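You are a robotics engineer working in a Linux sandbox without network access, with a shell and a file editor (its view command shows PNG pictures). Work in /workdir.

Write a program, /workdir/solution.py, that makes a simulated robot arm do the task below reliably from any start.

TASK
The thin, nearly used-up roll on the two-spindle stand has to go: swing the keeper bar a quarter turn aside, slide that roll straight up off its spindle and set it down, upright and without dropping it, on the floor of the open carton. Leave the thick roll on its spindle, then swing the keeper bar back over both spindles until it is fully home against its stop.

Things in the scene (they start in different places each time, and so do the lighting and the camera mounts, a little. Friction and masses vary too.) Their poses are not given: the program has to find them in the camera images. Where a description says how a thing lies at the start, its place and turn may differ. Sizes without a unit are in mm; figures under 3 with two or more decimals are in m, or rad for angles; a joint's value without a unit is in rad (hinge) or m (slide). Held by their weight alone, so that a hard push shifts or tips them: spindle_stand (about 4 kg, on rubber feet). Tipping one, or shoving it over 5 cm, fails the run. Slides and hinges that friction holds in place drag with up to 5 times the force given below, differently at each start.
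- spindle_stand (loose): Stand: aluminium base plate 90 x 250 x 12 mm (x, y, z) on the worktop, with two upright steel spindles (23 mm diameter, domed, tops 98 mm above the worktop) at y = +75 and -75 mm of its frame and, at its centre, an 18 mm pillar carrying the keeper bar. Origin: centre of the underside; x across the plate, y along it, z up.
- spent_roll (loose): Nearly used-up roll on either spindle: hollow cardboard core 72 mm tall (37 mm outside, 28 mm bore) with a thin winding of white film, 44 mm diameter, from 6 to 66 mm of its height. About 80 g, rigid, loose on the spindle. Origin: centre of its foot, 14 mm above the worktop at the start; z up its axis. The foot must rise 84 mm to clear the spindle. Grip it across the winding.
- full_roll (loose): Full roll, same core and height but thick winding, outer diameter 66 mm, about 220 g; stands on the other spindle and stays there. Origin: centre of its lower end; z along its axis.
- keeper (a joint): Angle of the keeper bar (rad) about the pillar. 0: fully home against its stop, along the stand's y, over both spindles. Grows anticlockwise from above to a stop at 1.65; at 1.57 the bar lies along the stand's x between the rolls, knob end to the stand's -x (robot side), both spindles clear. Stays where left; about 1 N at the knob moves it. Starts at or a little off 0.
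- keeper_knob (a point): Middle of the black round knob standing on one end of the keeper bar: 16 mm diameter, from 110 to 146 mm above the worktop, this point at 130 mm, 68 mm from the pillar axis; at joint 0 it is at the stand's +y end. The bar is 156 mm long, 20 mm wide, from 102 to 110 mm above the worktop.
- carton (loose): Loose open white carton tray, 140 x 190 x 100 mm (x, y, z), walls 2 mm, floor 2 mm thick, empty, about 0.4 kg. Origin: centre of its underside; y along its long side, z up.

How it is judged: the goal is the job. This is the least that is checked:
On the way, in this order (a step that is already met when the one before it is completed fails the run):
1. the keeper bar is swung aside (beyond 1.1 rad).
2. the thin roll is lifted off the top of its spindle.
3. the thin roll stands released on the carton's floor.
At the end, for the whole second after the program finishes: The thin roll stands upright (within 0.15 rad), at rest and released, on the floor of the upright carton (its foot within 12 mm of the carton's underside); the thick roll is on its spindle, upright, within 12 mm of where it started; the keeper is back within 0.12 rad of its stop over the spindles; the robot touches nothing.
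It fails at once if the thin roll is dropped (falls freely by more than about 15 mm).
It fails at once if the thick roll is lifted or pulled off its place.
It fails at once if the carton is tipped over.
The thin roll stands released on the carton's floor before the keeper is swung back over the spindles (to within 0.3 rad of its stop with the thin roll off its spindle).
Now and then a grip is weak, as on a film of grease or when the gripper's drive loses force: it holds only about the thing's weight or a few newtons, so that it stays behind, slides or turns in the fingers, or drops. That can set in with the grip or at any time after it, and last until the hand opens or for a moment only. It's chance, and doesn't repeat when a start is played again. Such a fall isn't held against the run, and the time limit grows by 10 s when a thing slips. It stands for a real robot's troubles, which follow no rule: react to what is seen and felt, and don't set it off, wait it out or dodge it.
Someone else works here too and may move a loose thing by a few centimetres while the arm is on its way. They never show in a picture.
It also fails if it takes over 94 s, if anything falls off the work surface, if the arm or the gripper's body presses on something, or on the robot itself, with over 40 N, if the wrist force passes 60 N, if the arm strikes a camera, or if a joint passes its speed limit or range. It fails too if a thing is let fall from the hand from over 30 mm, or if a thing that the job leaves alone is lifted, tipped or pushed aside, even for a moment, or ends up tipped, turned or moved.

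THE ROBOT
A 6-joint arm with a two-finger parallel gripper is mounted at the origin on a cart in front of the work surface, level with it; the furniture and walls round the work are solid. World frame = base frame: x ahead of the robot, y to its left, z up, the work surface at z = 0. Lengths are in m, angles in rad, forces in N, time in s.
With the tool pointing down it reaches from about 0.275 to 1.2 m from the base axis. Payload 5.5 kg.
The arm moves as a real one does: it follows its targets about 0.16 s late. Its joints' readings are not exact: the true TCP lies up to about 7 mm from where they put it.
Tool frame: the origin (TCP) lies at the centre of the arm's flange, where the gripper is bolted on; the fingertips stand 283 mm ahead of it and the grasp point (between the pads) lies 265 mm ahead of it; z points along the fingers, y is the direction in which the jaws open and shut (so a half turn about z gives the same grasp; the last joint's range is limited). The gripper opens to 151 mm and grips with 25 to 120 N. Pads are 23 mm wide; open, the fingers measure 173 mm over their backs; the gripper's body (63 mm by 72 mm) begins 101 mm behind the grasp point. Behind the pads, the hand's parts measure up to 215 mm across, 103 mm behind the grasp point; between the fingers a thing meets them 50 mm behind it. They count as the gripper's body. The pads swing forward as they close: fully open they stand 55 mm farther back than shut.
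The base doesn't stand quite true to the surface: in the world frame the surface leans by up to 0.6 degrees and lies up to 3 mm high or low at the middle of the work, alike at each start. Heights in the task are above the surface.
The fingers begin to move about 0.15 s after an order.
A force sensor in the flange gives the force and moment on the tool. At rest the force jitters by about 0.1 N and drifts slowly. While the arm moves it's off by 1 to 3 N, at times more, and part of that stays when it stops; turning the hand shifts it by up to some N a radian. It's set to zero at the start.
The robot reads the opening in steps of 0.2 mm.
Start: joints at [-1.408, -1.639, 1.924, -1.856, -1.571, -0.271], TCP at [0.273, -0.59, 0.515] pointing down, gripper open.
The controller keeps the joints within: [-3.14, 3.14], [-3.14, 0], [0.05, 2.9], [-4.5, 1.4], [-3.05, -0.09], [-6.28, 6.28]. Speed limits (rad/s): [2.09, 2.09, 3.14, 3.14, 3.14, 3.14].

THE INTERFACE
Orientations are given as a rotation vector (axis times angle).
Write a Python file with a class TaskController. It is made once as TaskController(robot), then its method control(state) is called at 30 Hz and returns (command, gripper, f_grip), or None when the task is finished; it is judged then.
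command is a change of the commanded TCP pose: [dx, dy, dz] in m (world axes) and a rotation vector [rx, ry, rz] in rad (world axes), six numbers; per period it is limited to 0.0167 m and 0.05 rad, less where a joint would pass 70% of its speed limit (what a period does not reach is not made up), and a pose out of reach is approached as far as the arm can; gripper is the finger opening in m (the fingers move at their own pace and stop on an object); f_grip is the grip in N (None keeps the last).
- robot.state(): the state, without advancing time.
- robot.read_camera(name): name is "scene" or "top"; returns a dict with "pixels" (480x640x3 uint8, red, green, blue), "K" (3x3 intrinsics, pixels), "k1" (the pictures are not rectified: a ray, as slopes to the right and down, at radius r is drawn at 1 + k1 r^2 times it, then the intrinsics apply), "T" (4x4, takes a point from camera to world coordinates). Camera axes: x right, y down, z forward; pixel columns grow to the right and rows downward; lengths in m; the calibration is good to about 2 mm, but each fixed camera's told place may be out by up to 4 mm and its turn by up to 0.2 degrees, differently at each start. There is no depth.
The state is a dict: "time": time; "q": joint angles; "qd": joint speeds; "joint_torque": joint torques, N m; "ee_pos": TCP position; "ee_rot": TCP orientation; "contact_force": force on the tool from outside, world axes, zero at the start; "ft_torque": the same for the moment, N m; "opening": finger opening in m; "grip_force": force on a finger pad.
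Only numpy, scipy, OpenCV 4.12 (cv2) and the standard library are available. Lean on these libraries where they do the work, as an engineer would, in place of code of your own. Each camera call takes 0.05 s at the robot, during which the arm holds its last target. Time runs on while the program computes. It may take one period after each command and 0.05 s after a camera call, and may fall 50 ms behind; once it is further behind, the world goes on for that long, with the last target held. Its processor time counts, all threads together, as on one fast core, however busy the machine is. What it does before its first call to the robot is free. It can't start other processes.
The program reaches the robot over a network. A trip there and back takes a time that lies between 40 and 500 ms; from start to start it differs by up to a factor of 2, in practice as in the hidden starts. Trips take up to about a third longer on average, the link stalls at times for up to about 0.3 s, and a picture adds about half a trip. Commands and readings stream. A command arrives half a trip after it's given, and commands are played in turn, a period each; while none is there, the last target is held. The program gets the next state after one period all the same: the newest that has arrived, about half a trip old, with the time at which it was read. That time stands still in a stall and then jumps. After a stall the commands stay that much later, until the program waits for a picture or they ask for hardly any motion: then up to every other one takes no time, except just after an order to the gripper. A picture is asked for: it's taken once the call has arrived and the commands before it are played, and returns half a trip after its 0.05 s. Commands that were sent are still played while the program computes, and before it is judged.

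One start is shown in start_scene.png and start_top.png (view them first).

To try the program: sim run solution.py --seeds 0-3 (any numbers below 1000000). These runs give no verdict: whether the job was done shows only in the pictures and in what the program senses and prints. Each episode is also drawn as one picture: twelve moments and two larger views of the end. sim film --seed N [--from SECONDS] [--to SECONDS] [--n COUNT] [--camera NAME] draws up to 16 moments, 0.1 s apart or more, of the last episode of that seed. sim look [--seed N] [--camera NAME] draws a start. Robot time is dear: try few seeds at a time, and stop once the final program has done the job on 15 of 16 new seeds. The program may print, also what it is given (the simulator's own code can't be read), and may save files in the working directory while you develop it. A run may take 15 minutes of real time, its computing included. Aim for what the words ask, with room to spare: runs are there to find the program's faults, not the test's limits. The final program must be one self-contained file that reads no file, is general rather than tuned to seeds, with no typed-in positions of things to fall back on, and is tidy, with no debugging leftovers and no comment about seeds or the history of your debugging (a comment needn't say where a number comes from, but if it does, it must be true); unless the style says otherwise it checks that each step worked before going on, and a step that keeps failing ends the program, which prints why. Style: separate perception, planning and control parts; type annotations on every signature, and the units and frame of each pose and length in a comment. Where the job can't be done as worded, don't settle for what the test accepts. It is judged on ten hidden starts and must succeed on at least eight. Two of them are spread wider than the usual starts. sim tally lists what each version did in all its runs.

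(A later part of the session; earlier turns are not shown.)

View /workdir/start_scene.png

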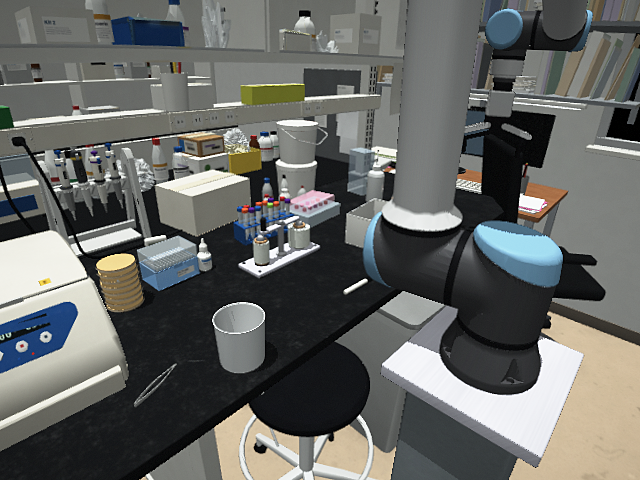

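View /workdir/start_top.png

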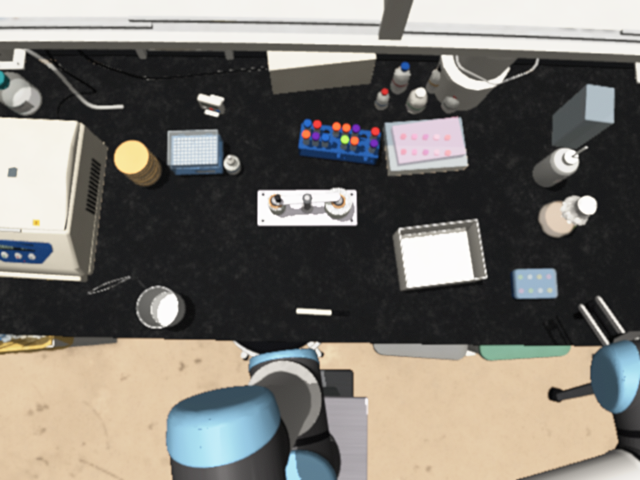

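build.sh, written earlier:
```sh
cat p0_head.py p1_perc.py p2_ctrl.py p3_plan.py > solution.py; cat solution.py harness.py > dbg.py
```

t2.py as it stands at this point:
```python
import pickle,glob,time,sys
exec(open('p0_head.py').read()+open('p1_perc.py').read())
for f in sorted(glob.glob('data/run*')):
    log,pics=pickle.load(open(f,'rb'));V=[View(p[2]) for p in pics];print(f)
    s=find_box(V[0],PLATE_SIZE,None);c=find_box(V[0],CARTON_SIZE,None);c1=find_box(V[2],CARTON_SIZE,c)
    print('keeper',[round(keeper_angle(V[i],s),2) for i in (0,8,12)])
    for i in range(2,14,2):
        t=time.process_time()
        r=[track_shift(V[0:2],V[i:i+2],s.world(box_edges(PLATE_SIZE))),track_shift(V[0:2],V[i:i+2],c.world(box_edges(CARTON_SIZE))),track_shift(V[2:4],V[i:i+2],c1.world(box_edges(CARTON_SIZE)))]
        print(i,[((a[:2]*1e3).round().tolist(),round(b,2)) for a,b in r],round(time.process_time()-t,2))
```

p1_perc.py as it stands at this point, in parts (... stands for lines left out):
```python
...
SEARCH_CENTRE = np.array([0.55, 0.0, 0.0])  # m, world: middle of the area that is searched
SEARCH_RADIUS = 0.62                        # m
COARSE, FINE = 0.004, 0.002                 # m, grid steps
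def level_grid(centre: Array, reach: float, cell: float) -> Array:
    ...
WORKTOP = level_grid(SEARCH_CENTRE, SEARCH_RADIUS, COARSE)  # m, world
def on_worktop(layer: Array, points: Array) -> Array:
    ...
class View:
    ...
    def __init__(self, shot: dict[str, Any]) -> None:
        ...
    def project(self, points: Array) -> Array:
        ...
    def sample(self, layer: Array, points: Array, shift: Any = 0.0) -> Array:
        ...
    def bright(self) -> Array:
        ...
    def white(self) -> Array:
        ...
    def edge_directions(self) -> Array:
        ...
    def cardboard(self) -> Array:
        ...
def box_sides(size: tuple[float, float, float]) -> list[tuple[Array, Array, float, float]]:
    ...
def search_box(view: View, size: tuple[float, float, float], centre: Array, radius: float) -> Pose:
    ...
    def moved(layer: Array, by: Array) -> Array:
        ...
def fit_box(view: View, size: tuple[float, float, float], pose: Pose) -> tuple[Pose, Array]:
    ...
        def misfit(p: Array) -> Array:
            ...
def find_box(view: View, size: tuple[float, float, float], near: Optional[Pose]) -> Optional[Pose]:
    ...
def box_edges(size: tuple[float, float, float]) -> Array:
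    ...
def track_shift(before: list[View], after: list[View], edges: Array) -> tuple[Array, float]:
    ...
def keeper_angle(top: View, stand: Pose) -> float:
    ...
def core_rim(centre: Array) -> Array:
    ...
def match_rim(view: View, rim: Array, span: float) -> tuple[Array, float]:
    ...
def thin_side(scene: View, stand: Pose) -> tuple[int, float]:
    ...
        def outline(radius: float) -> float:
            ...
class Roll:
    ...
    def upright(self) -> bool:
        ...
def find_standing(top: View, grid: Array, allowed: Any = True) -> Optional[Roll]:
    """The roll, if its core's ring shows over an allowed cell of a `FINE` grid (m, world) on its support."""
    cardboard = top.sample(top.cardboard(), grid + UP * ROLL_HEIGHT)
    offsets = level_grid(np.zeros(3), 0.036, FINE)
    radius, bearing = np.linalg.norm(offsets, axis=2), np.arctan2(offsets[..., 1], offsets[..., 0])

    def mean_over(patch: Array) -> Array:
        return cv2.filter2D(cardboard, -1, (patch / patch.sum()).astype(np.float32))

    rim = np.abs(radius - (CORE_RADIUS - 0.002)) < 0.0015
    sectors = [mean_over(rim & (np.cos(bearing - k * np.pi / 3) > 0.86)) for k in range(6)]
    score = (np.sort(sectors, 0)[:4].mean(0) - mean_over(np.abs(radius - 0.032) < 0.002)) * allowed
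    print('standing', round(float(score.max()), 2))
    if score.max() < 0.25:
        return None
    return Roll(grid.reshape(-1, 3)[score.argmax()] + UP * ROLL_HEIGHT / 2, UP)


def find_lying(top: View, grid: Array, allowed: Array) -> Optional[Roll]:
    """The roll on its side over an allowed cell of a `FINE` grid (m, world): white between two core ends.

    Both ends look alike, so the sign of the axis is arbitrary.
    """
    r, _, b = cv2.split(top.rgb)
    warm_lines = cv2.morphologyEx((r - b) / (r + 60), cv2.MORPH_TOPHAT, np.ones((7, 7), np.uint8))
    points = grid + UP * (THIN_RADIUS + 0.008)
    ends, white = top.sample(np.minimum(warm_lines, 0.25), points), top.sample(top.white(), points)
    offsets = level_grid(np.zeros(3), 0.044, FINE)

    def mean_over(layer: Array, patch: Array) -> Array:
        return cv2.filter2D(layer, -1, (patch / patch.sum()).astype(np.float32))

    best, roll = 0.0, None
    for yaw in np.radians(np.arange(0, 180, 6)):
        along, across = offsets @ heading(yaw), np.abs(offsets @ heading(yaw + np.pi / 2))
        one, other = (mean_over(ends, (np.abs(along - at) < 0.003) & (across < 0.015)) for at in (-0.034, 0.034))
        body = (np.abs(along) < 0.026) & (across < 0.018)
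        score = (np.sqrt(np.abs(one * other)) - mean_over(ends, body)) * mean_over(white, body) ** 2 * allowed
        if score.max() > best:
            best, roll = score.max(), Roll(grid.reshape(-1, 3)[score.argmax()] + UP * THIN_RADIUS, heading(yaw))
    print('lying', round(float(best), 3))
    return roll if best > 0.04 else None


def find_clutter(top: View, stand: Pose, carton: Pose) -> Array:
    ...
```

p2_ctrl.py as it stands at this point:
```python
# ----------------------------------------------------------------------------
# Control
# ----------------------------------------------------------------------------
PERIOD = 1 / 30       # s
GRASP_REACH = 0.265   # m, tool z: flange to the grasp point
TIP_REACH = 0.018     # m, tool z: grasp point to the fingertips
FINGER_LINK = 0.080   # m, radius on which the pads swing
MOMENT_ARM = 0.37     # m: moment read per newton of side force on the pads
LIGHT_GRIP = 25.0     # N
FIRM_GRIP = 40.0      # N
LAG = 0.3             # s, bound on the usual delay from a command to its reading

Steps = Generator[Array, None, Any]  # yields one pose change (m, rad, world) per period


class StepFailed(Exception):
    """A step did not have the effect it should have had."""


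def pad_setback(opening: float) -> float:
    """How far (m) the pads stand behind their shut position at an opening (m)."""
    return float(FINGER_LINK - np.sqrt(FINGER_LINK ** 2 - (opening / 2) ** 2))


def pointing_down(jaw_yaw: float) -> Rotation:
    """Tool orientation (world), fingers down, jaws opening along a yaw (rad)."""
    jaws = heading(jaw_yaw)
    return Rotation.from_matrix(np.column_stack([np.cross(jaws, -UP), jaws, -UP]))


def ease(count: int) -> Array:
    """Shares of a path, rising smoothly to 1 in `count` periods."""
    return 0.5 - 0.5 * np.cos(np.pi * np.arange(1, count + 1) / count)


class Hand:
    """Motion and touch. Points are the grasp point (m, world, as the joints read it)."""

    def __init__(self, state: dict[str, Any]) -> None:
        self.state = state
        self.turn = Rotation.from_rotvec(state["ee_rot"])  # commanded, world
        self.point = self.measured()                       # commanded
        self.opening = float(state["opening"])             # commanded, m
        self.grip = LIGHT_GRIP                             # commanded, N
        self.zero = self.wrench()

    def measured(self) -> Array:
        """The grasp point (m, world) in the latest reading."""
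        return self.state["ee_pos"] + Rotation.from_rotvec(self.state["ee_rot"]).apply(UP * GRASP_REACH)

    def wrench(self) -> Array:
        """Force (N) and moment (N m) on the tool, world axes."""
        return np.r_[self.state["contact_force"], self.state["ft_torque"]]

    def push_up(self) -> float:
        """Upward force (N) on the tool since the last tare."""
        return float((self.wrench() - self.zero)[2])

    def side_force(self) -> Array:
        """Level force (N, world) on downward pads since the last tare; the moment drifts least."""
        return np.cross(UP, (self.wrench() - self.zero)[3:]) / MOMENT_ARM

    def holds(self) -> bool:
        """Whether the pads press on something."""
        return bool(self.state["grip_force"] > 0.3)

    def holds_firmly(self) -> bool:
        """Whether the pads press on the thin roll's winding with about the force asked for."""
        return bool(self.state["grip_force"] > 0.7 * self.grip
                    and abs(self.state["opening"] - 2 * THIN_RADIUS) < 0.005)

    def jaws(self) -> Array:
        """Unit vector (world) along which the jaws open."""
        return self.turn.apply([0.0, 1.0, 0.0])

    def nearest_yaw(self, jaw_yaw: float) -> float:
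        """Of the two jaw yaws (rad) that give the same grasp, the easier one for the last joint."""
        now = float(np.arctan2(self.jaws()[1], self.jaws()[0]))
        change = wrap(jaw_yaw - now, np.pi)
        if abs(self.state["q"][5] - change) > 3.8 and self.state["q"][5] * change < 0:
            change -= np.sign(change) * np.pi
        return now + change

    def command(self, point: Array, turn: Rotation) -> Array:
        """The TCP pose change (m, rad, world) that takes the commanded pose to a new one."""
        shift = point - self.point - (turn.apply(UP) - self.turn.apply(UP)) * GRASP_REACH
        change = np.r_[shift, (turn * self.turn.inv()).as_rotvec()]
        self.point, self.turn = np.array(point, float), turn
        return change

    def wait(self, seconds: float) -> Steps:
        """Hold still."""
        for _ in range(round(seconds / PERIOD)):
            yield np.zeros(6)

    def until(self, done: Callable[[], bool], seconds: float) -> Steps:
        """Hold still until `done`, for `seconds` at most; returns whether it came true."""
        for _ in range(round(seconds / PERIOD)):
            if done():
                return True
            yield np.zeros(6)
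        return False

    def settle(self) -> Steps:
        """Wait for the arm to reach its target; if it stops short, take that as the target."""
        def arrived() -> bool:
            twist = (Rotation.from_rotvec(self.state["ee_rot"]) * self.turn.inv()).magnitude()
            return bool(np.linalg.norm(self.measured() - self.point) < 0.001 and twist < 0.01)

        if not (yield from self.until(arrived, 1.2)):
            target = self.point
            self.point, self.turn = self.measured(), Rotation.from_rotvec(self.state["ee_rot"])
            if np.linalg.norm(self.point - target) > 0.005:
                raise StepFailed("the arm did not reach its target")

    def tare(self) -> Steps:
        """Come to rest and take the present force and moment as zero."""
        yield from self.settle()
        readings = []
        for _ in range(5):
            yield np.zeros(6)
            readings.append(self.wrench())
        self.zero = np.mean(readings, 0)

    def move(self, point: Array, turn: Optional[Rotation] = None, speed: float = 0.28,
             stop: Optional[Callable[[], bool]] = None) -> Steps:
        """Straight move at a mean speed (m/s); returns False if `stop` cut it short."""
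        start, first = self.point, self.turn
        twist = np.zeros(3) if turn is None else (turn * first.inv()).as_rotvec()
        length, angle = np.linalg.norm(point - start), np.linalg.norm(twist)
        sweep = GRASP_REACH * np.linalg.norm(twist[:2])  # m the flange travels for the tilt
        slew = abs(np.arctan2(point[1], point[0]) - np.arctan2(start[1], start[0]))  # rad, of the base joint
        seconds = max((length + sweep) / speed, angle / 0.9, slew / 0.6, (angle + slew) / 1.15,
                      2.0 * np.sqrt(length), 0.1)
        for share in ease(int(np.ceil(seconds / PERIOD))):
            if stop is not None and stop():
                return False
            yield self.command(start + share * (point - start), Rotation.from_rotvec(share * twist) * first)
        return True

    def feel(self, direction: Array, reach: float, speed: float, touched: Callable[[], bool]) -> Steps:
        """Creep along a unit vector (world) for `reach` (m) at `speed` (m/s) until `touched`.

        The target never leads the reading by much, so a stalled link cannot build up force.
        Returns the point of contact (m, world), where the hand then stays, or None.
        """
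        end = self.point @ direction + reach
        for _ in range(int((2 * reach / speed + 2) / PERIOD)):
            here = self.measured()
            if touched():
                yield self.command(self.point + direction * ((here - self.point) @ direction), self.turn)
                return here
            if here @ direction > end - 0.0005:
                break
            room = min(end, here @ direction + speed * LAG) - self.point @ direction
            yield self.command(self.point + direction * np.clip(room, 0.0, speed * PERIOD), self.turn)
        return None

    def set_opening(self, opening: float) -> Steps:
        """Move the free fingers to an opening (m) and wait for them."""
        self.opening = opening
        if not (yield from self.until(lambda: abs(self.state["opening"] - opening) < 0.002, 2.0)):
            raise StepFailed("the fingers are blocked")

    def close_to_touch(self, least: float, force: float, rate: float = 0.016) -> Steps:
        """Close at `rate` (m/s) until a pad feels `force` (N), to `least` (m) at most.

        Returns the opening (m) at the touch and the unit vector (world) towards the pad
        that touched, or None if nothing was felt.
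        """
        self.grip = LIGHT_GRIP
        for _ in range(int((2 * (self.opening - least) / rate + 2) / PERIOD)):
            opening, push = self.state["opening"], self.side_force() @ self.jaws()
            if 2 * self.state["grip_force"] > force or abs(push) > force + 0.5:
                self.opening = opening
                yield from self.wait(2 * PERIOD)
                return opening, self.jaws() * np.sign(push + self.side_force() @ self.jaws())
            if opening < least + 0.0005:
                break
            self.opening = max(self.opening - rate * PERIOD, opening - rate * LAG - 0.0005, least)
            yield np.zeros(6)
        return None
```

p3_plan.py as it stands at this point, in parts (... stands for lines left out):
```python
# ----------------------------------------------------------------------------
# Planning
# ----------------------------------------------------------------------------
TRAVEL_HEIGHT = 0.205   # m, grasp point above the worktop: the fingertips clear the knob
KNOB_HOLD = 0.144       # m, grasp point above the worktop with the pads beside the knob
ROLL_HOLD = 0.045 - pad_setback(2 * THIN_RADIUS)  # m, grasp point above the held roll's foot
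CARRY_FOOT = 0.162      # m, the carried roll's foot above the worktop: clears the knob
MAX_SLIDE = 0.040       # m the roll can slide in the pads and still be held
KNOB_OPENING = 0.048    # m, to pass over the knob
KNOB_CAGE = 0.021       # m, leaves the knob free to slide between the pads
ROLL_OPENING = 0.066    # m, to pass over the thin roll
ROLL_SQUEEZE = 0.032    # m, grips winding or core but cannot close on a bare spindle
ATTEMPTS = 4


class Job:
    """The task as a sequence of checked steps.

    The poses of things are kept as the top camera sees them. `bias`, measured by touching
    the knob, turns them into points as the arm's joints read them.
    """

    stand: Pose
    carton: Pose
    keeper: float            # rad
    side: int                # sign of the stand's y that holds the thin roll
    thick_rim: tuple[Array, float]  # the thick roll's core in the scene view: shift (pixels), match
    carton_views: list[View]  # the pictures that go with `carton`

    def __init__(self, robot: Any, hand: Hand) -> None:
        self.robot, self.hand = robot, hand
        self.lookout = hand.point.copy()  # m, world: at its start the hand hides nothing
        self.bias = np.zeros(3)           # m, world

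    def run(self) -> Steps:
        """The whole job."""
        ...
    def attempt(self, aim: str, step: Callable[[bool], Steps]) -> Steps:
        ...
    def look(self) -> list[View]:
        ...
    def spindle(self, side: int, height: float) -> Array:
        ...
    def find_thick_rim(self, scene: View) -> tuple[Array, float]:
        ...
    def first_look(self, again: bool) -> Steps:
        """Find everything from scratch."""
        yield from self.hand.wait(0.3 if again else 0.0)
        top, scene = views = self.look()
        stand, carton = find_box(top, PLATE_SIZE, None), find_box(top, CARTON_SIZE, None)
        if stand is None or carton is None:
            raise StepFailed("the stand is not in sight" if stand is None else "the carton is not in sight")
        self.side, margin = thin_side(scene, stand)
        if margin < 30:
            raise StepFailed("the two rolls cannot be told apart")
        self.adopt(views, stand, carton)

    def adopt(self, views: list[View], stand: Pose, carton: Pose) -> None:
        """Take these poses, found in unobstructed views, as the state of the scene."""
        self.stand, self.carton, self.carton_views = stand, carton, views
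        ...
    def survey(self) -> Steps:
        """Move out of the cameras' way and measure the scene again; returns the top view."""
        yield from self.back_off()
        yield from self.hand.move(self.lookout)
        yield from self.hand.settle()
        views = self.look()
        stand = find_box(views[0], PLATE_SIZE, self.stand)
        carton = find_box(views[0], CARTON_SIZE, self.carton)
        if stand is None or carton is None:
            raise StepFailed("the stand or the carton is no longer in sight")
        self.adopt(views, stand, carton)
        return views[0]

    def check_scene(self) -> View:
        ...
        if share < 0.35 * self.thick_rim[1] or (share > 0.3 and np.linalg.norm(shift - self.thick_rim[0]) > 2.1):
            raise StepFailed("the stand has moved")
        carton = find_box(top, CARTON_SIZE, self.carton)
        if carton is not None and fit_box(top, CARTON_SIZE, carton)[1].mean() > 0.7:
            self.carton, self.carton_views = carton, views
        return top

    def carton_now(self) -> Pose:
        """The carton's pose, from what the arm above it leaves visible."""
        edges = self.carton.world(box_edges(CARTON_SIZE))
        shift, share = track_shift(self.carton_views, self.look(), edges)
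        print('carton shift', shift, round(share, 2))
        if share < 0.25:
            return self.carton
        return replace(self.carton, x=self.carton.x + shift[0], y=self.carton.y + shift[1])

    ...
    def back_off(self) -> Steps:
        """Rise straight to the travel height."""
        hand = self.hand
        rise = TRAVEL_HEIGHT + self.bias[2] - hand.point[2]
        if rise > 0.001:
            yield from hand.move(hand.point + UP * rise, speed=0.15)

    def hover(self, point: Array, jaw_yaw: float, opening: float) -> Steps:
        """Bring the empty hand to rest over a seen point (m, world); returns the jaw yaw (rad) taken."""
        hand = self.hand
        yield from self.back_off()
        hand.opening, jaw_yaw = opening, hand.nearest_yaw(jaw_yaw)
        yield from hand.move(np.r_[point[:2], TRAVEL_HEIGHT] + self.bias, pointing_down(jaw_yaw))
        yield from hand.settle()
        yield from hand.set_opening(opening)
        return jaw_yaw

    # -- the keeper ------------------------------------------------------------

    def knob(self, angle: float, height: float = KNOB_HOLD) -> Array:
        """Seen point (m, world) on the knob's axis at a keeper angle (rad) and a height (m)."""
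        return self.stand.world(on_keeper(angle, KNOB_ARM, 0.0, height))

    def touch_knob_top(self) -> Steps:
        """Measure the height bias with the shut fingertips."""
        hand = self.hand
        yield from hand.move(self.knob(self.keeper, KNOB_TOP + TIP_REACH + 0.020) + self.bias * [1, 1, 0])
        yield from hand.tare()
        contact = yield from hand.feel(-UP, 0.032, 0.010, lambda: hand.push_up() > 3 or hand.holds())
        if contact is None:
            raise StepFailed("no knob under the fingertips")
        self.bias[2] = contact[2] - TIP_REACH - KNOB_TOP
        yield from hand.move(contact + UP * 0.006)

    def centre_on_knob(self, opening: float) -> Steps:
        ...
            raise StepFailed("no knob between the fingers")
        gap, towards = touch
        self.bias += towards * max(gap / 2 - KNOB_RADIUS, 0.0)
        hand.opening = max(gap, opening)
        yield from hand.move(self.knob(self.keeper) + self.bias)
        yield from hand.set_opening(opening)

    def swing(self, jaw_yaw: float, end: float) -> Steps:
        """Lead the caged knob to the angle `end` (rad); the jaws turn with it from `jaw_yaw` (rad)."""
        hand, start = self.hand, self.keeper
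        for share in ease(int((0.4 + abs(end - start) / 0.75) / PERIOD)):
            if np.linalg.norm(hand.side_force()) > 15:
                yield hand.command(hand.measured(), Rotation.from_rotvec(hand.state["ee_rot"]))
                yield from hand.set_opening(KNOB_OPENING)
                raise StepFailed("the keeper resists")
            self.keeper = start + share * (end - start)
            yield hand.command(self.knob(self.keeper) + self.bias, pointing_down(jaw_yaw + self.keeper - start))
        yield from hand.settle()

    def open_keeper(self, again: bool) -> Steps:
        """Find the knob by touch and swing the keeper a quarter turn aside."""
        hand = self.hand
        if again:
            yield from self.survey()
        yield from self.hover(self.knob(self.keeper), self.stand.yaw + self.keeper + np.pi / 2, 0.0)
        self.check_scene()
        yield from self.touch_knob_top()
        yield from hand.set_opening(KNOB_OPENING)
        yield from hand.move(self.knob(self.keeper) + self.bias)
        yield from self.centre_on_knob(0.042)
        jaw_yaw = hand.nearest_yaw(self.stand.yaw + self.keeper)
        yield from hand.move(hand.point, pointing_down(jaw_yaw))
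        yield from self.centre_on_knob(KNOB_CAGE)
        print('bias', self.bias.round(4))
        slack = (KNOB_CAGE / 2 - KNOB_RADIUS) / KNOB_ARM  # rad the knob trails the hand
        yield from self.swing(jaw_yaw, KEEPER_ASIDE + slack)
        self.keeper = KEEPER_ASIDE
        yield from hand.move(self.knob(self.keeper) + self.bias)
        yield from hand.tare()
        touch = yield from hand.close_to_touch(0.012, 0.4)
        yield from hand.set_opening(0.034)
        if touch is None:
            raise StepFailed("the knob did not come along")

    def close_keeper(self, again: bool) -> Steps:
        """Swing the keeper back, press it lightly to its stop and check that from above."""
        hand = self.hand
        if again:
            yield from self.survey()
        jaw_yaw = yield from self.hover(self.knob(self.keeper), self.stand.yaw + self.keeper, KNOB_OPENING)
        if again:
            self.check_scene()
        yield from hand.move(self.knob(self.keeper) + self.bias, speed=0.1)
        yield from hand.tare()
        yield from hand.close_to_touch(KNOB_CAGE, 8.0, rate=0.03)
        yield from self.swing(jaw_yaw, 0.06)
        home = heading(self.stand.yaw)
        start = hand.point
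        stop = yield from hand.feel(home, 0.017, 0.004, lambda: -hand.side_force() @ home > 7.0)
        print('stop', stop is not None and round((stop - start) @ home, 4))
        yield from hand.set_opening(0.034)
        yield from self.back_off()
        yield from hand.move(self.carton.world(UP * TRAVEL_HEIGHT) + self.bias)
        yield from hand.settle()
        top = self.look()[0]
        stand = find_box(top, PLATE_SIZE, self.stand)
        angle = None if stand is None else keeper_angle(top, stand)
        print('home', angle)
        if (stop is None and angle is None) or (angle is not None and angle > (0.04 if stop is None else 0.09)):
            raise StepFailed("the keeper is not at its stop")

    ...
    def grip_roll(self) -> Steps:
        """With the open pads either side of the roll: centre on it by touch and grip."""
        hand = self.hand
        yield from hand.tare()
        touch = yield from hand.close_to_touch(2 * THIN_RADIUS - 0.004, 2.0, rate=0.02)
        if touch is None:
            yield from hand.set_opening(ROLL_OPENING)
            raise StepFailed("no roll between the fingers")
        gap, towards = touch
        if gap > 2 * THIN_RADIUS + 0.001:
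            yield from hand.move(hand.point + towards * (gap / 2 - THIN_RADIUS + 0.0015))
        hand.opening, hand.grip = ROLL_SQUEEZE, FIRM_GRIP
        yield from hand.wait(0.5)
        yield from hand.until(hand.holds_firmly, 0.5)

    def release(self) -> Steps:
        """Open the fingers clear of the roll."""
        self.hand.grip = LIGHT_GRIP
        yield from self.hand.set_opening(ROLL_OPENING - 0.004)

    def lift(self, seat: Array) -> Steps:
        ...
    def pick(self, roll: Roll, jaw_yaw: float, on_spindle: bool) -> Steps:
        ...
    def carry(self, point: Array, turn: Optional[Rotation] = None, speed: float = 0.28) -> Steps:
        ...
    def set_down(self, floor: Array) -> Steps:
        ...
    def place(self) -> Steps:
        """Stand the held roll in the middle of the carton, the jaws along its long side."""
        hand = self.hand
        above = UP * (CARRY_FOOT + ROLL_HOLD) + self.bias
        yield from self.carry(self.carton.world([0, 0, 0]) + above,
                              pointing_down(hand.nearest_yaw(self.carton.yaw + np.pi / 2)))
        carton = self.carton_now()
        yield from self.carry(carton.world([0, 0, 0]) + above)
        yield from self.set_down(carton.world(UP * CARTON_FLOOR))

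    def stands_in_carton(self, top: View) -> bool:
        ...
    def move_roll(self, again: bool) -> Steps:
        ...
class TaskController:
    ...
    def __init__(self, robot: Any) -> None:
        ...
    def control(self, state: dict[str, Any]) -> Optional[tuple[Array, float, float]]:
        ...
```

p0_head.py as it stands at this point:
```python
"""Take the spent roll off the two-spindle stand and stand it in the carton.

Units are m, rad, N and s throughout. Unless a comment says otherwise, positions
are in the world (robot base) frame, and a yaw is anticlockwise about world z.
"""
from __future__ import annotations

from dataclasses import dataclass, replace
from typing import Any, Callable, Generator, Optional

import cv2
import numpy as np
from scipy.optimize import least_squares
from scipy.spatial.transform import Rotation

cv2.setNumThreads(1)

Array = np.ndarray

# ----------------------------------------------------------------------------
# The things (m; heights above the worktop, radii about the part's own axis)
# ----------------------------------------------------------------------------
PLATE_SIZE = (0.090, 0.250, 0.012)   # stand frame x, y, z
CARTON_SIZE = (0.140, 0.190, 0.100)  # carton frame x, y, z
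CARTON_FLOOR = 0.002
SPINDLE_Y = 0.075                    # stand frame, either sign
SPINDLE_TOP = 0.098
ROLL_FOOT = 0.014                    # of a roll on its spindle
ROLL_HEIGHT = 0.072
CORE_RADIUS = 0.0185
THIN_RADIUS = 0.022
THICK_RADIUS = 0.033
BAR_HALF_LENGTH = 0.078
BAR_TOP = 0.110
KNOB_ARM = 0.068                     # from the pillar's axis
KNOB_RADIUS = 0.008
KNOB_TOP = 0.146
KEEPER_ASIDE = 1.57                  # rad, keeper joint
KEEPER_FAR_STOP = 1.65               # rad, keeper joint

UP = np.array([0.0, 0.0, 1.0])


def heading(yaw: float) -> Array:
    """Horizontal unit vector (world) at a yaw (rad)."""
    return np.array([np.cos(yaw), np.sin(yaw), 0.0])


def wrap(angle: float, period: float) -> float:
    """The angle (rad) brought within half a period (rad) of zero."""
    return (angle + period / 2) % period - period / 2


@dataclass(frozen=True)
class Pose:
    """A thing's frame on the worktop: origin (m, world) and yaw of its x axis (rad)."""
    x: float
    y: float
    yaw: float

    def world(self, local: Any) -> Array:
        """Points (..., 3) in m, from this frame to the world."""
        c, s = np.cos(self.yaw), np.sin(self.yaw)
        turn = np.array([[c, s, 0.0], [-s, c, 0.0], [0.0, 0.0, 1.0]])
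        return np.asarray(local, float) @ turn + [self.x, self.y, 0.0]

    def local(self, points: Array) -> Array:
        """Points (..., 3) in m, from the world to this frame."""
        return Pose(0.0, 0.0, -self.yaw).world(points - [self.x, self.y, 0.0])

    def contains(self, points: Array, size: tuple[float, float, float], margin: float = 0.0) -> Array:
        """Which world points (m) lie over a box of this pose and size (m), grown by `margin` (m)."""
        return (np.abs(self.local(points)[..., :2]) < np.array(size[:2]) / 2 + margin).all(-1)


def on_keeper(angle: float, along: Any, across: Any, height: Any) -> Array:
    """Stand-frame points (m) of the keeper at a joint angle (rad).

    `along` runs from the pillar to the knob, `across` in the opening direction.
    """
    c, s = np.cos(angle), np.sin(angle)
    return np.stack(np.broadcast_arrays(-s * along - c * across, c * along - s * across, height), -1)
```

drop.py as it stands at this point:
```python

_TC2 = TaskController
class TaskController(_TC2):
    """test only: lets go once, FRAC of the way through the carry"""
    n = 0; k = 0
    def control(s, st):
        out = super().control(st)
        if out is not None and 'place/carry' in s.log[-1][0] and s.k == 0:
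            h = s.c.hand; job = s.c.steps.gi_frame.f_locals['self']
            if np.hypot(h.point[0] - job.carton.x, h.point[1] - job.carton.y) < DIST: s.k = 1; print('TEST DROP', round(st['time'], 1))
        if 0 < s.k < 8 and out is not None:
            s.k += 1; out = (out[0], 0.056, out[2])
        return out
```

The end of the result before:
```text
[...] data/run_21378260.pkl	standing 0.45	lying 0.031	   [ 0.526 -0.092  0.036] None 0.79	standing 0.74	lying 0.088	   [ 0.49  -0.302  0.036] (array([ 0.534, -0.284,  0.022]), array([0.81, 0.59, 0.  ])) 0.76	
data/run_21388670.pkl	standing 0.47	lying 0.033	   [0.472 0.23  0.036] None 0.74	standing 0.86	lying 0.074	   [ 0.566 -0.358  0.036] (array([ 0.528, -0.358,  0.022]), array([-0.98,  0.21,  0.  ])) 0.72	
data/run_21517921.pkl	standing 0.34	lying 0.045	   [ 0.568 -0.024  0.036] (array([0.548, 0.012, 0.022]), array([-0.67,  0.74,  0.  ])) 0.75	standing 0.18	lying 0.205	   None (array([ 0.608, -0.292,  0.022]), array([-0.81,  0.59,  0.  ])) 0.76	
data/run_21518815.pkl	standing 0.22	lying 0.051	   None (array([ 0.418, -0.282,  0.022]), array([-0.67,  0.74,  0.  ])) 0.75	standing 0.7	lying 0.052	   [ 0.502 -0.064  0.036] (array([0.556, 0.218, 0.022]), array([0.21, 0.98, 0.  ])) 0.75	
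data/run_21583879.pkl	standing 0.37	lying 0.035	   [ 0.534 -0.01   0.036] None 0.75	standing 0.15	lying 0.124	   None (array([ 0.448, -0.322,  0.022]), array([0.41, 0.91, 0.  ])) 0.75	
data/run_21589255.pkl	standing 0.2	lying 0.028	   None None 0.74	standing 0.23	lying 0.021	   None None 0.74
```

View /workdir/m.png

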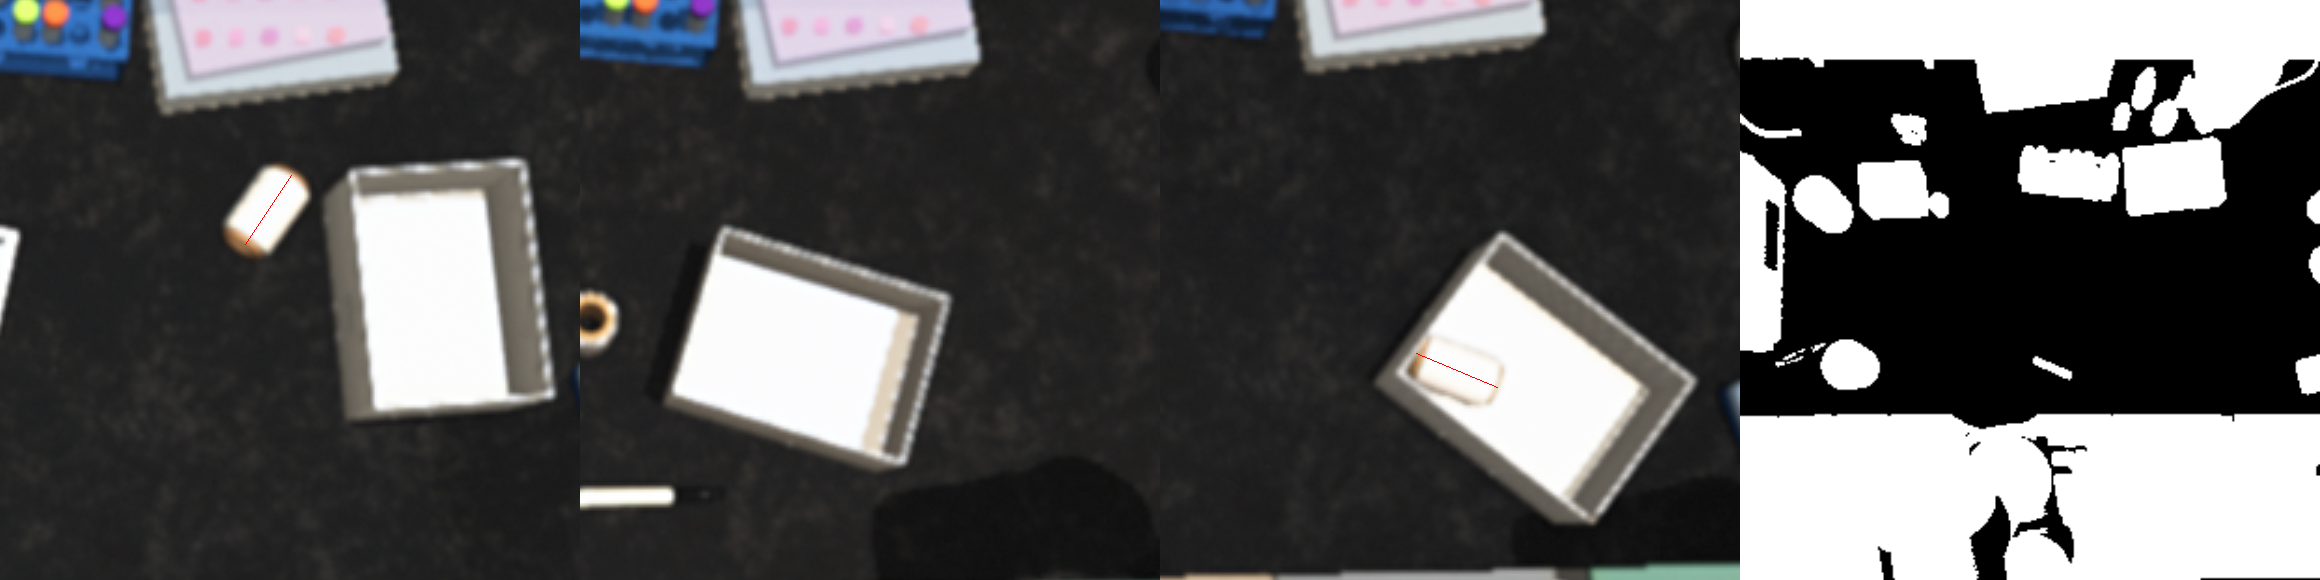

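```bash
cd /workdir; python3 - <<'E'
s=open('p1_perc.py').read()
s=s.replace("score.max() < 0.25","score.max() < 0.3").replace("best > 0.04","best > 0.07")
open('p1_perc.py','w').write(s)
s=open('p2_ctrl.py').read()
s=s.replace("0.7 * self.grip","0.7 * FIRM_GRIP").replace("with about the force asked for","with about the force of a firm grip")
s=s.replace("FIRM_GRIP = 40.0      # N\n","FIRM_GRIP = 40.0      # N\nHARD_GRIP = 90.0      # N\n")
s=s.replace('''    def jaws(self)''','''    def keep_hold(self) -> bool:
        """Squeeze harder if the grip has weakened; returns whether anything is still held."""
        if not self.holds_firmly():
            self.grip = HARD_GRIP
        return self.holds()

    def jaws(self)''')
s=s.replace('''    def nearest_yaw(''','''    def facing(self, jaw_yaw: float) -> Rotation:
        """Downward orientation (world) with the jaws along a yaw (rad), either way round."""
        return pointing_down(self.nearest_yaw(jaw_yaw))

    def nearest_yaw(''')
s=s.replace('''def ease(''','''def leaning(turn: Rotation, lean: Array) -> Rotation:
    """A downward tool orientation (world), its flange leant 45 degrees towards a level unit vector."""
    return Rotation.from_rotvec(np.cross(UP, lean) * np.pi / 4) * turn


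def ease(''')
open('p2_ctrl.py','w').write(s)

s=open('p3_plan.py').read()
s=s.replace('''ROLL_HOLD = 0.045 - pad_setback(2 * THIN_RADIUS)  # m, grasp point above the held roll's foot
CARRY_FOOT = 0.162      # m, the carried roll's foot above the worktop: clears the knob
MAX_SLIDE = 0.040       # m the roll can slide in the pads and still be held
''','''ROLL_HOLD = 0.009 - pad_setback(2 * THIN_RADIUS)  # m, grasp point behind the held roll's centre
CARRY_HEIGHT = 0.198    # m, the carried roll's centre above the worktop: its foot clears the knob
MAX_SLIDE = 0.044       # m the roll can slide in the pads and still be held
''')
s=s.replace("ROLL_OPENING = 0.066    # m,","ROLL_OPENING = 0.062    # m,").replace("ROLL_OPENING - 0.004","ROLL_OPENING")
s=s.replace('''ATTEMPTS = 4

''','''CLUTTER_HEIGHT = 0.13   # m, assumed for things of unknown shape
ATTEMPTS = 4


def hand_outline() -> Array:
    """Points (m, tool axes, from the grasp point) that fill the hand when open for the roll."""
    behind = np.r_[np.arange(-0.015, 0.11, 0.012), np.arange(0.12, 0.38, 0.03)]
    half = ROLL_OPENING / 2
    stations = [0.02, 0.04, 0.1, 0.2, 0.26]  # pads, knuckles, body, body's end, wrist
    widths = np.interp(behind, stations, [half + 0.011, half + 0.032, 0.04, 0.04, 0.06])
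    depths = np.interp(behind, stations, [0.012, 0.017, 0.032, 0.035, 0.06])
    return np.array([[x, y, -z] for z, width, depth in zip(behind, widths, depths)
                     for x in (-depth, 0.0, depth) for y in np.linspace(-width, width, 13)])


def holding_point(centre: Array, turn: Rotation) -> Array:
    """Grasp point (m, world) for a roll with this centre (m, world) and this tool orientation."""
    return centre - turn.apply(UP) * ROLL_HOLD


class Obstacles:
    """Height map (m) of the worktop, to plan grasps of a roll that has fallen."""

    MARGINS = (0.004, 0.012, 0.024)  # m

    def __init__(self, clutter: Array, stand: Pose, carton: Pose, keeper: float, thick_side: int) -> None:
        heights = clutter.astype(np.float32) * CLUTTER_HEIGHT
        heights[carton.contains(WORKTOP, CARTON_SIZE) & ~carton.contains(WORKTOP, CARTON_SIZE, -0.005)] = CARTON_SIZE[2]
        heights[stand.contains(WORKTOP, PLATE_SIZE)] = PLATE_SIZE[2]
        local = stand.local(WORKTOP)
        for side, radius in ((thick_side, THICK_RADIUS), (-thick_side, CORE_RADIUS)):
            heights[np.linalg.norm(local - [0.0, side * SPINDLE_Y, 0.0], axis=2) < radius] = SPINDLE_TOP
        heights[replace(stand, yaw=stand.yaw + keeper).contains(WORKTOP, BAR_SIZE)] = KNOB_TOP
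        self.carton, self.outline = carton, hand_outline()
        self.grown = [cv2.dilate(heights, cv2.getStructuringElement(cv2.MORPH_ELLIPSE, (2 * round(m / COARSE) + 1,) * 2))
                      for m in self.MARGINS]

    def room(self, centres: Array, turn: Rotation) -> Array:
        """How many of `MARGINS` the hand keeps when it takes rolls at these centres (..., 3; m, world)."""
        points = holding_point(centres, turn)[..., None, :] + turn.apply(self.outline)
        return sum((points[..., 2] > on_worktop(heights, points)).all(-1).astype(int) for heights in self.grown)

    def grasp(self, roll: Roll) -> tuple[Array, float]:
        """The point on the roll's axis (m, world) and the jaw yaw (rad) with the most room from above."""
        if roll.upright:
            options = [(roll.centre, yaw) for yaw in np.radians(np.arange(0, 180, 15))]
        else:
            across = np.arctan2(roll.axis[1], roll.axis[0]) + np.pi / 2
            options = [(roll.centre + roll.axis * along, across) for along in (0.0, 0.01, -0.01, 0.02, -0.02)]
        room = [self.room(point, pointing_down(yaw)) for point, yaw in options]
        if max(room) == 0:
            raise StepFailed("there is no room for the hand round the fallen roll")
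        return options[int(np.argmax(room))]

    def clearing(self, near: Array) -> Roll:
        """A place near a point (m, world) to lay the roll so that the hand can lean over its top end."""
        spots = level_grid(np.r_[near[:2], THIN_RADIUS], 0.24, 0.02).reshape(-1, 3)
        reach = np.hypot(spots[:, 0], spots[:, 1])
        spots = spots[(reach > 0.4) & (reach < 0.7) & ~self.carton.contains(spots, CARTON_SIZE)]
        best, choice = 0.0, None
        for yaw in np.radians(np.arange(0, 360, 20)):
            lean, turn = heading(yaw), pointing_down(yaw + np.pi / 2)
            # Leaning across the line from the base keeps the wrist clear of the arm and of the shelves.
            fit = spots[np.abs(spots @ lean) < 0.4 * np.linalg.norm(spots, axis=1)]
            if len(fit):
                room = np.min([self.room(fit - lean * ROLL_HEIGHT / 2, turn), self.room(fit, turn),
                               self.room(fit, leaning(turn, lean))], 0)
                worth = room - np.linalg.norm(fit - near, axis=1)
                if worth.max() > best:
                    best, choice = worth.max(), Roll(fit[worth.argmax()], lean)
        if choice is None:
            raise StepFailed("there is no free place to stand the roll up")
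        return choice

''')
s=s.replace('''    carton_views: list[View]  # the pictures that go with `carton`
''','''    carton_views: list[View]  # the pictures that go with `carton`
    clutter: Array           # map over `WORKTOP`
''')
s=s.replace('''        self.bias = np.zeros(3)           # m, world
''','''        self.bias = np.zeros(3)           # m, world
        self.parted = np.zeros(3)         # m, world: where the hand last had the roll
''')
s=s.replace('''        self.adopt(views, stand, carton)

    def adopt''','''        self.adopt(views, stand, carton)
        self.clutter = find_clutter(top, stand, carton)
        self.parted = self.spindle(self.side, 0.0)

    def adopt''')
s=s.replace("if share < 0.25:\n            return self.carton","if share < 0.3:\n            return self.carton")
s=s.replace('''    def hover(self, point: Array, jaw_yaw: float, opening: float) -> Steps:
        """Bring the empty hand to rest over a seen point (m, world); returns the jaw yaw (rad) taken."""
        hand = self.hand
        yield from self.back_off()
        hand.opening, jaw_yaw = opening, hand.nearest_yaw(jaw_yaw)
        yield from hand.move(np.r_[point[:2], TRAVEL_HEIGHT] + self.bias, pointing_down(jaw_yaw))
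        yield from hand.settle()
        yield from hand.set_opening(opening)
        return jaw_yaw
''','''    def hover(self, point: Array, turn: Rotation, opening: float) -> Steps:
        """Bring the empty hand to rest over a seen point (m, world), open by `opening` (m)."""
        hand = self.hand
        yield from self.back_off()
        hand.opening = opening
        yield from hand.move(np.r_[point[:2], TRAVEL_HEIGHT] + self.bias, turn)
        yield from hand.settle()
        yield from hand.set_opening(opening)
''')
s=s.replace("yield from self.hand.move(self.lookout)","yield from self.hand.move(self.lookout, self.hand.facing(self.hand.jaw_yaw()))")
s=s.replace('''    def swing(self, jaw_yaw: float, end: float) -> Steps:
        """Lead the caged knob to the angle `end` (rad); the jaws turn with it from `jaw_yaw` (rad)."""
        hand, start = self.hand, self.keeper
''','''    def swing(self, end: float) -> Steps:
        """Lead the caged knob to the keeper angle `end` (rad); the jaws turn with it."""
        hand, start, jaw_yaw = self.hand, self.keeper, self.hand.jaw_yaw()
''')
s=s.replace("self.stand.yaw + self.keeper + np.pi / 2, 0.0)","hand.facing(self.stand.yaw + self.keeper + np.pi / 2), 0.0)")
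s=s.replace('''        jaw_yaw = hand.nearest_yaw(self.stand.yaw + self.keeper)
        yield from hand.move(hand.point, pointing_down(jaw_yaw))
''','''        yield from hand.move(hand.point, hand.facing(self.stand.yaw + self.keeper))
''')
s=s.replace("self.swing(jaw_yaw, ","self.swing(")
s=s.replace("jaw_yaw = yield from self.hover(self.knob(self.keeper), self.stand.yaw + self.keeper, KNOB_OPENING)\n        if again:\n            self.check_scene()\n","yield from self.hover_over_knob()\n        if again:\n            self.check_scene()\n")
s=s.replace('''    def touch_knob_top''','''    def hover_over_knob(self) -> Steps:
        """Bring the open hand over the knob, the jaws along its way."""
        yield from self.hover(self.knob(self.keeper), self.hand.facing(self.stand.yaw + self.keeper), KNOB_OPENING)

    def touch_knob_top''')
a=s.index("    def lift("); b=s.index("class TaskController")
s=s[:a]+'''    def lift(self) -> Steps:
        """Raise the gripped roll straight to the carrying height; returns whether it is up.

        If the grip weakens on the way, the roll is put back where it stood.
        """
        hand, seat = self.hand, self.hand.point
        top = np.r_[seat[:2], CARRY_HEIGHT + ROLL_HOLD + self.bias[2]]
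        self.parted = seat - self.bias
        for _ in range(ATTEMPTS):
            yield from hand.move(top, speed=0.1, stop=lambda: not hand.holds_firmly())
            if hand.holds_firmly():
                return True
            print(f"{hand.state['time']:.1f} s: the grip is weak")
            if (yield from hand.move(seat, speed=0.06, stop=lambda: hand.holds_firmly() or not hand.holds())):
                yield from hand.settle()
                return False
            if not hand.holds():
                raise StepFailed("the roll slipped out of the fingers")
        raise StepFailed("the grip keeps weakening")

    def take(self, centre: Array, turn: Rotation, from_stand: bool = False) -> Steps:
        """Grip the roll at a seen point on its axis (m, world) and lift it."""
        hand, seat = self.hand, holding_point(centre, turn)
        yield from self.hover(seat, turn, ROLL_OPENING)
        if from_stand:
            self.check_scene()
        yield from hand.move(seat + self.bias, speed=0.12)
        for _ in range(ATTEMPTS):
            yield from self.grip_roll()
            if (yield from self.lift()):
                return
            yield from self.release()
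        raise StepFailed("the grip does not hold")

    def carry(self, centre: Array, turn: Rotation, speed: float = 0.28) -> Steps:
        """Bring the held roll to a seen point (m, world); fail if it leaves the fingers."""
        hand = self.hand
        yield from hand.move(holding_point(centre, turn) + self.bias, turn, speed, stop=lambda: not hand.keep_hold())
        self.parted = hand.measured() - self.bias
        if not hand.holds():
            raise StepFailed("the roll slipped out of the fingers")

    def set_down(self, gap: float) -> Steps:
        """Creep down until the held roll meets its support, about `gap` (m) below, and let go."""
        hand = self.hand
        yield from hand.tare()
        start = hand.point
        contact = yield from hand.feel(-UP, gap + 0.014, 0.0055, lambda: hand.push_up() > 2.5 or not hand.holds())
        print('floor', contact is not None and round(contact[2] - start[2] + gap, 4), hand.state['opening'], hand.state['grip_force'])
        yield from hand.wait(0.2)
        yield from self.release()

    def put_on_worktop(self, centre: Array, turn: Rotation) -> Steps:
        """Put the held roll down with the gripped point of its axis at a seen point (m, world)."""
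        gap = 0.010  # m
        yield from self.carry(np.r_[centre[:2], CARRY_HEIGHT], turn)
        yield from self.carry(centre + UP * gap, turn, speed=0.12)
        yield from self.set_down(gap)

    def put_in_carton(self) -> Steps:
        """Stand the held roll in the middle of the carton, the jaws along its long side."""
        turn = self.hand.facing(self.carton.yaw + np.pi / 2)
        above, inside = UP * CARRY_HEIGHT, UP * (CARTON_FLOOR + ROLL_HEIGHT / 2 + MAX_SLIDE)
        yield from self.carry(self.carton.world(above), turn)
        carton = self.carton_now()
        yield from self.carry(carton.world(above), turn)
        yield from self.carry(carton.world(inside), turn, speed=0.12)
        latest = self.carton_now(carton)
        if np.hypot(latest.x - carton.x, latest.y - carton.y) > 0.01:
            yield from self.carry(latest.world(inside), turn, speed=0.05)
        yield from self.set_down(MAX_SLIDE)

    def stand_up(self, roll: Roll, obstacles: Obstacles) -> Steps:
        """Stand a lying roll on its foot; returns it as it then stands.

        It is laid in a clearing and gripped again with the hand leaning 45 degrees over its
        top end. Half a turn about the hand's own axis then brings that end uppermost.
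        """
        hand = self.hand
        point, jaw_yaw = obstacles.grasp(roll)
        laid = obstacles.clearing(roll.centre)
        turn = hand.facing(jaw_yaw)
        yield from self.take(point, turn)
        change = wrap(np.arctan2(laid.axis[1], laid.axis[0]) - np.arctan2(roll.axis[1], roll.axis[0]), 2 * np.pi)
        if abs(hand.state["q"][5] - change) > 5.0:
            change -= np.sign(change) * 2 * np.pi
        yield from self.spin(-change)
        yield from self.put_on_worktop(laid.centre + laid.axis * ((point - roll.centre) @ roll.axis), hand.turn)
        yield from self.take(laid.centre, leaning(hand.turn, laid.axis))
        yield from self.spin(-np.pi if hand.state["q"][5] > 0 else np.pi)
        standing = Roll(np.r_[laid.centre[:2], ROLL_HEIGHT / 2], UP)
        yield from self.put_on_worktop(standing.centre, hand.turn)
        return standing

    def spin(self, angle: float) -> Steps:
        """Turn the hand, with the roll, about tool z by an angle (rad)."""
        hand, first = self.hand, self.hand.turn
        for share in ease(int((0.3 + abs(angle) / 0.95) / PERIOD)):
            if not hand.keep_hold():
                raise StepFailed("the roll slipped out of the fingers")
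            yield hand.command(hand.point, first * Rotation.from_rotvec(UP * angle * share))

    def stands_in_carton(self, top: View) -> bool:
        """Whether the top view shows the roll upright within the carton's walls."""
        floor = level_grid(self.carton.world(UP * CARTON_FLOOR), 0.13, FINE)
        return find_standing(top, floor, self.carton.contains(floor, CARTON_SIZE, -0.012)) is not None

    def find_fallen(self, top: View) -> Roll:
        """The roll, standing or lying, round where the hand lost it."""
        grid = level_grid(self.parted * [1, 1, 0], 0.32, FINE)
        off_thick_roll = np.linalg.norm(grid - self.spindle(-self.side, 0.0), axis=2) > THICK_RADIUS + 0.015
        allowed = off_thick_roll & ~on_worktop(self.clutter, grid)
        roll = find_standing(top, grid, allowed) or find_lying(top, grid, allowed)
        if roll is None:
            raise StepFailed("the roll is not in sight")
        if not roll.upright and (roll.centre - self.parted) @ roll.axis < 0:
            roll = replace(roll, axis=-roll.axis)  # it landed on its foot and toppled away from there
        support = (PLATE_SIZE[2] * self.stand.contains(roll.centre, PLATE_SIZE)
                   + CARTON_FLOOR * self.carton.contains(roll.centre, CARTON_SIZE))
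        return replace(roll, centre=roll.centre + UP * support)

    def take_from_spindle(self) -> Steps:
        """Slide the roll off its spindle, the jaws across the stand."""
        centre = self.spindle(self.side, ROLL_FOOT + ROLL_HEIGHT / 2)
        yield from self.take(centre, self.hand.facing(self.stand.yaw), from_stand=True)

    def take_fallen(self, top: View) -> Steps:
        """Take up the fallen roll so that it hangs upright in the hand."""
        roll = self.find_fallen(top)
        print('fallen', roll)
        obstacles = Obstacles(self.clutter, self.stand, self.carton, self.keeper, -self.side)
        if not roll.upright:
            roll = yield from self.stand_up(roll, obstacles)
        point, jaw_yaw = obstacles.grasp(roll)
        yield from self.take(point, self.hand.facing(jaw_yaw))

    def move_roll(self, again: bool) -> Steps:
        """Bring the thin roll from wherever it is to the carton and check that it stands there."""
        if not again:
            yield from self.take_from_spindle()
        elif self.hand.holds():
            yield from self.back_off()
        else:
            yield from self.release()
            top = yield from self.survey()
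            if self.stands_in_carton(top):
                return
            seat = level_grid(self.spindle(self.side, ROLL_FOOT), 0.05, FINE)
            if find_standing(top, seat, np.linalg.norm(seat - seat.mean((0, 1)), axis=2) < 0.008):
                yield from self.take_from_spindle()
            else:
                yield from self.take_fallen(top)
        yield from self.put_in_carton()
        yield from self.hover_over_knob()
        if not self.stands_in_carton(self.check_scene()):
            raise StepFailed("the roll is not seen standing in the carton")


'''+s[b:]
s=s.replace('''    def carton_now(self) -> Pose:
        """The carton's pose, from what the arm above it leaves visible."""''','''    def carton_now(self, assumed: Pose) -> Pose:
        """The carton's pose, from what the arm above it leaves visible; `assumed` if that is too little."""''').replace("if share < 0.3:\n            return self.carton","if share < 0.3:\n            return assumed").replace("self.carton_now()","self.carton_now(self.carton)")
open('p3_plan.py','w').write(s)

s=open('p2_ctrl.py').read()
a=s.index("    def facing("); b=s.index("    def command(")
s=s[:a]+'''    def jaw_yaw(self) -> float:
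        """Yaw (rad) of the direction in which the jaws open."""
        return float(np.arctan2(self.jaws()[1], self.jaws()[0]))

    def facing(self, jaw_yaw: float) -> Rotation:
        """Downward orientation (world) with the jaws along a yaw (rad), the way round that suits the last joint."""
        change, last_joint = wrap(jaw_yaw - self.jaw_yaw(), np.pi), self.state["q"][5]
        if abs(last_joint - change) > 3.8 and last_joint * change < 0:
            change -= np.sign(change) * np.pi
        return pointing_down(self.jaw_yaw() + change)

'''+s[b:]
open('p2_ctrl.py','w').write(s)
s=open('p0_head.py').read()
s=s.replace("BAR_HALF_LENGTH = 0.078\n","BAR_SIZE = (0.020, 0.156, 0.008)     # stand frame x, y, z with the keeper at home\n")
open('p0_head.py','w').write(s)
E
sed -i "s#'place/carry'#'put_in_carton/carry'#" drop.py
sh build.sh; (cat dbg.py; echo "DIST=0.24"; cat drop.py) > dbgdrop.py; sim run dbgdrop.py --seeds 4-5
```

```text
seed 4: stopped at 94.01 s: out of time (94.01 s, 1.45 s of it while the program computed)
  peaks (forces smoothed over 0.04 s; joint_speed as a share of its limit): {'wrist_N': 16.88, 'joint_speed': 0.57}
  printed:
    rim [0. 0.] 0.71
    bias [ 0.0061 -0.0024  0.0089]
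    rim [0. 0.] 0.72
    TEST DROP 26.2
    26.4 s, trying to stand the thin roll in the carton: the roll slipped out of the fingers
    standing 0.0
    standing 0.0
    standing 0.18
    lying 0.204
    fallen Roll(centre=array([ 0.60711424, -0.29015764,  0.022     ]), axis=array([ 0.80901699, -0.58778525, -0.        ]))
    floor 0.0009 0.041600000000000005 41.79975516832201
    floor -0.0051 0.041800000000000004 41.07952168381644
    carton shift [0.    0.003 0.   ] 0.68
    carton shift [0.    0.003 0.   ] 0.59
    floor -0.001 0.0422 41.62852873708289
    rim [0. 0.] 0.72
    standing 0.59
    stop 0.0069
seed 5: ran (64.62 s, 0.81 s of it while the program computed)
  peaks (forces smoothed over 0.04 s; joint_speed as a share of its limit): {'wrist_N': 14.45, 'joint_speed': 0.6}
  printed:
    rim [0.  0.5] 0.73
    bias [ 0.0034 -0.0016  0.0105]
    rim [0. 0.] 0.74
    TEST DROP 26.7
    26.9 s, trying to stand the thin roll in the carton: the roll slipped out of the fingers
    standing 0.0
    standing 0.0
    standing 0.7
    fallen Roll(centre=array([ 0.50221018, -0.06391733,  0.036     ]), axis=array([0., 0., 1.]))
    carton shift [0.003 0.003 0.   ] 0.51
    carton shift [0.    0.003 0.   ] 0.49
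    floor -0.0008 0.041800000000000004 41.564869284007955
    rim [0. 0.] 0.76
    standing 0.66
    stop 0.0058
    home 1.6653345369377348e-16
    data/run_21998214.pkl
seed 4 drawn, picture: /workdir/pics/film_26_4.png
seed 5 drawn, picture: /workdir/pics/film_26_5.png
2 run
```

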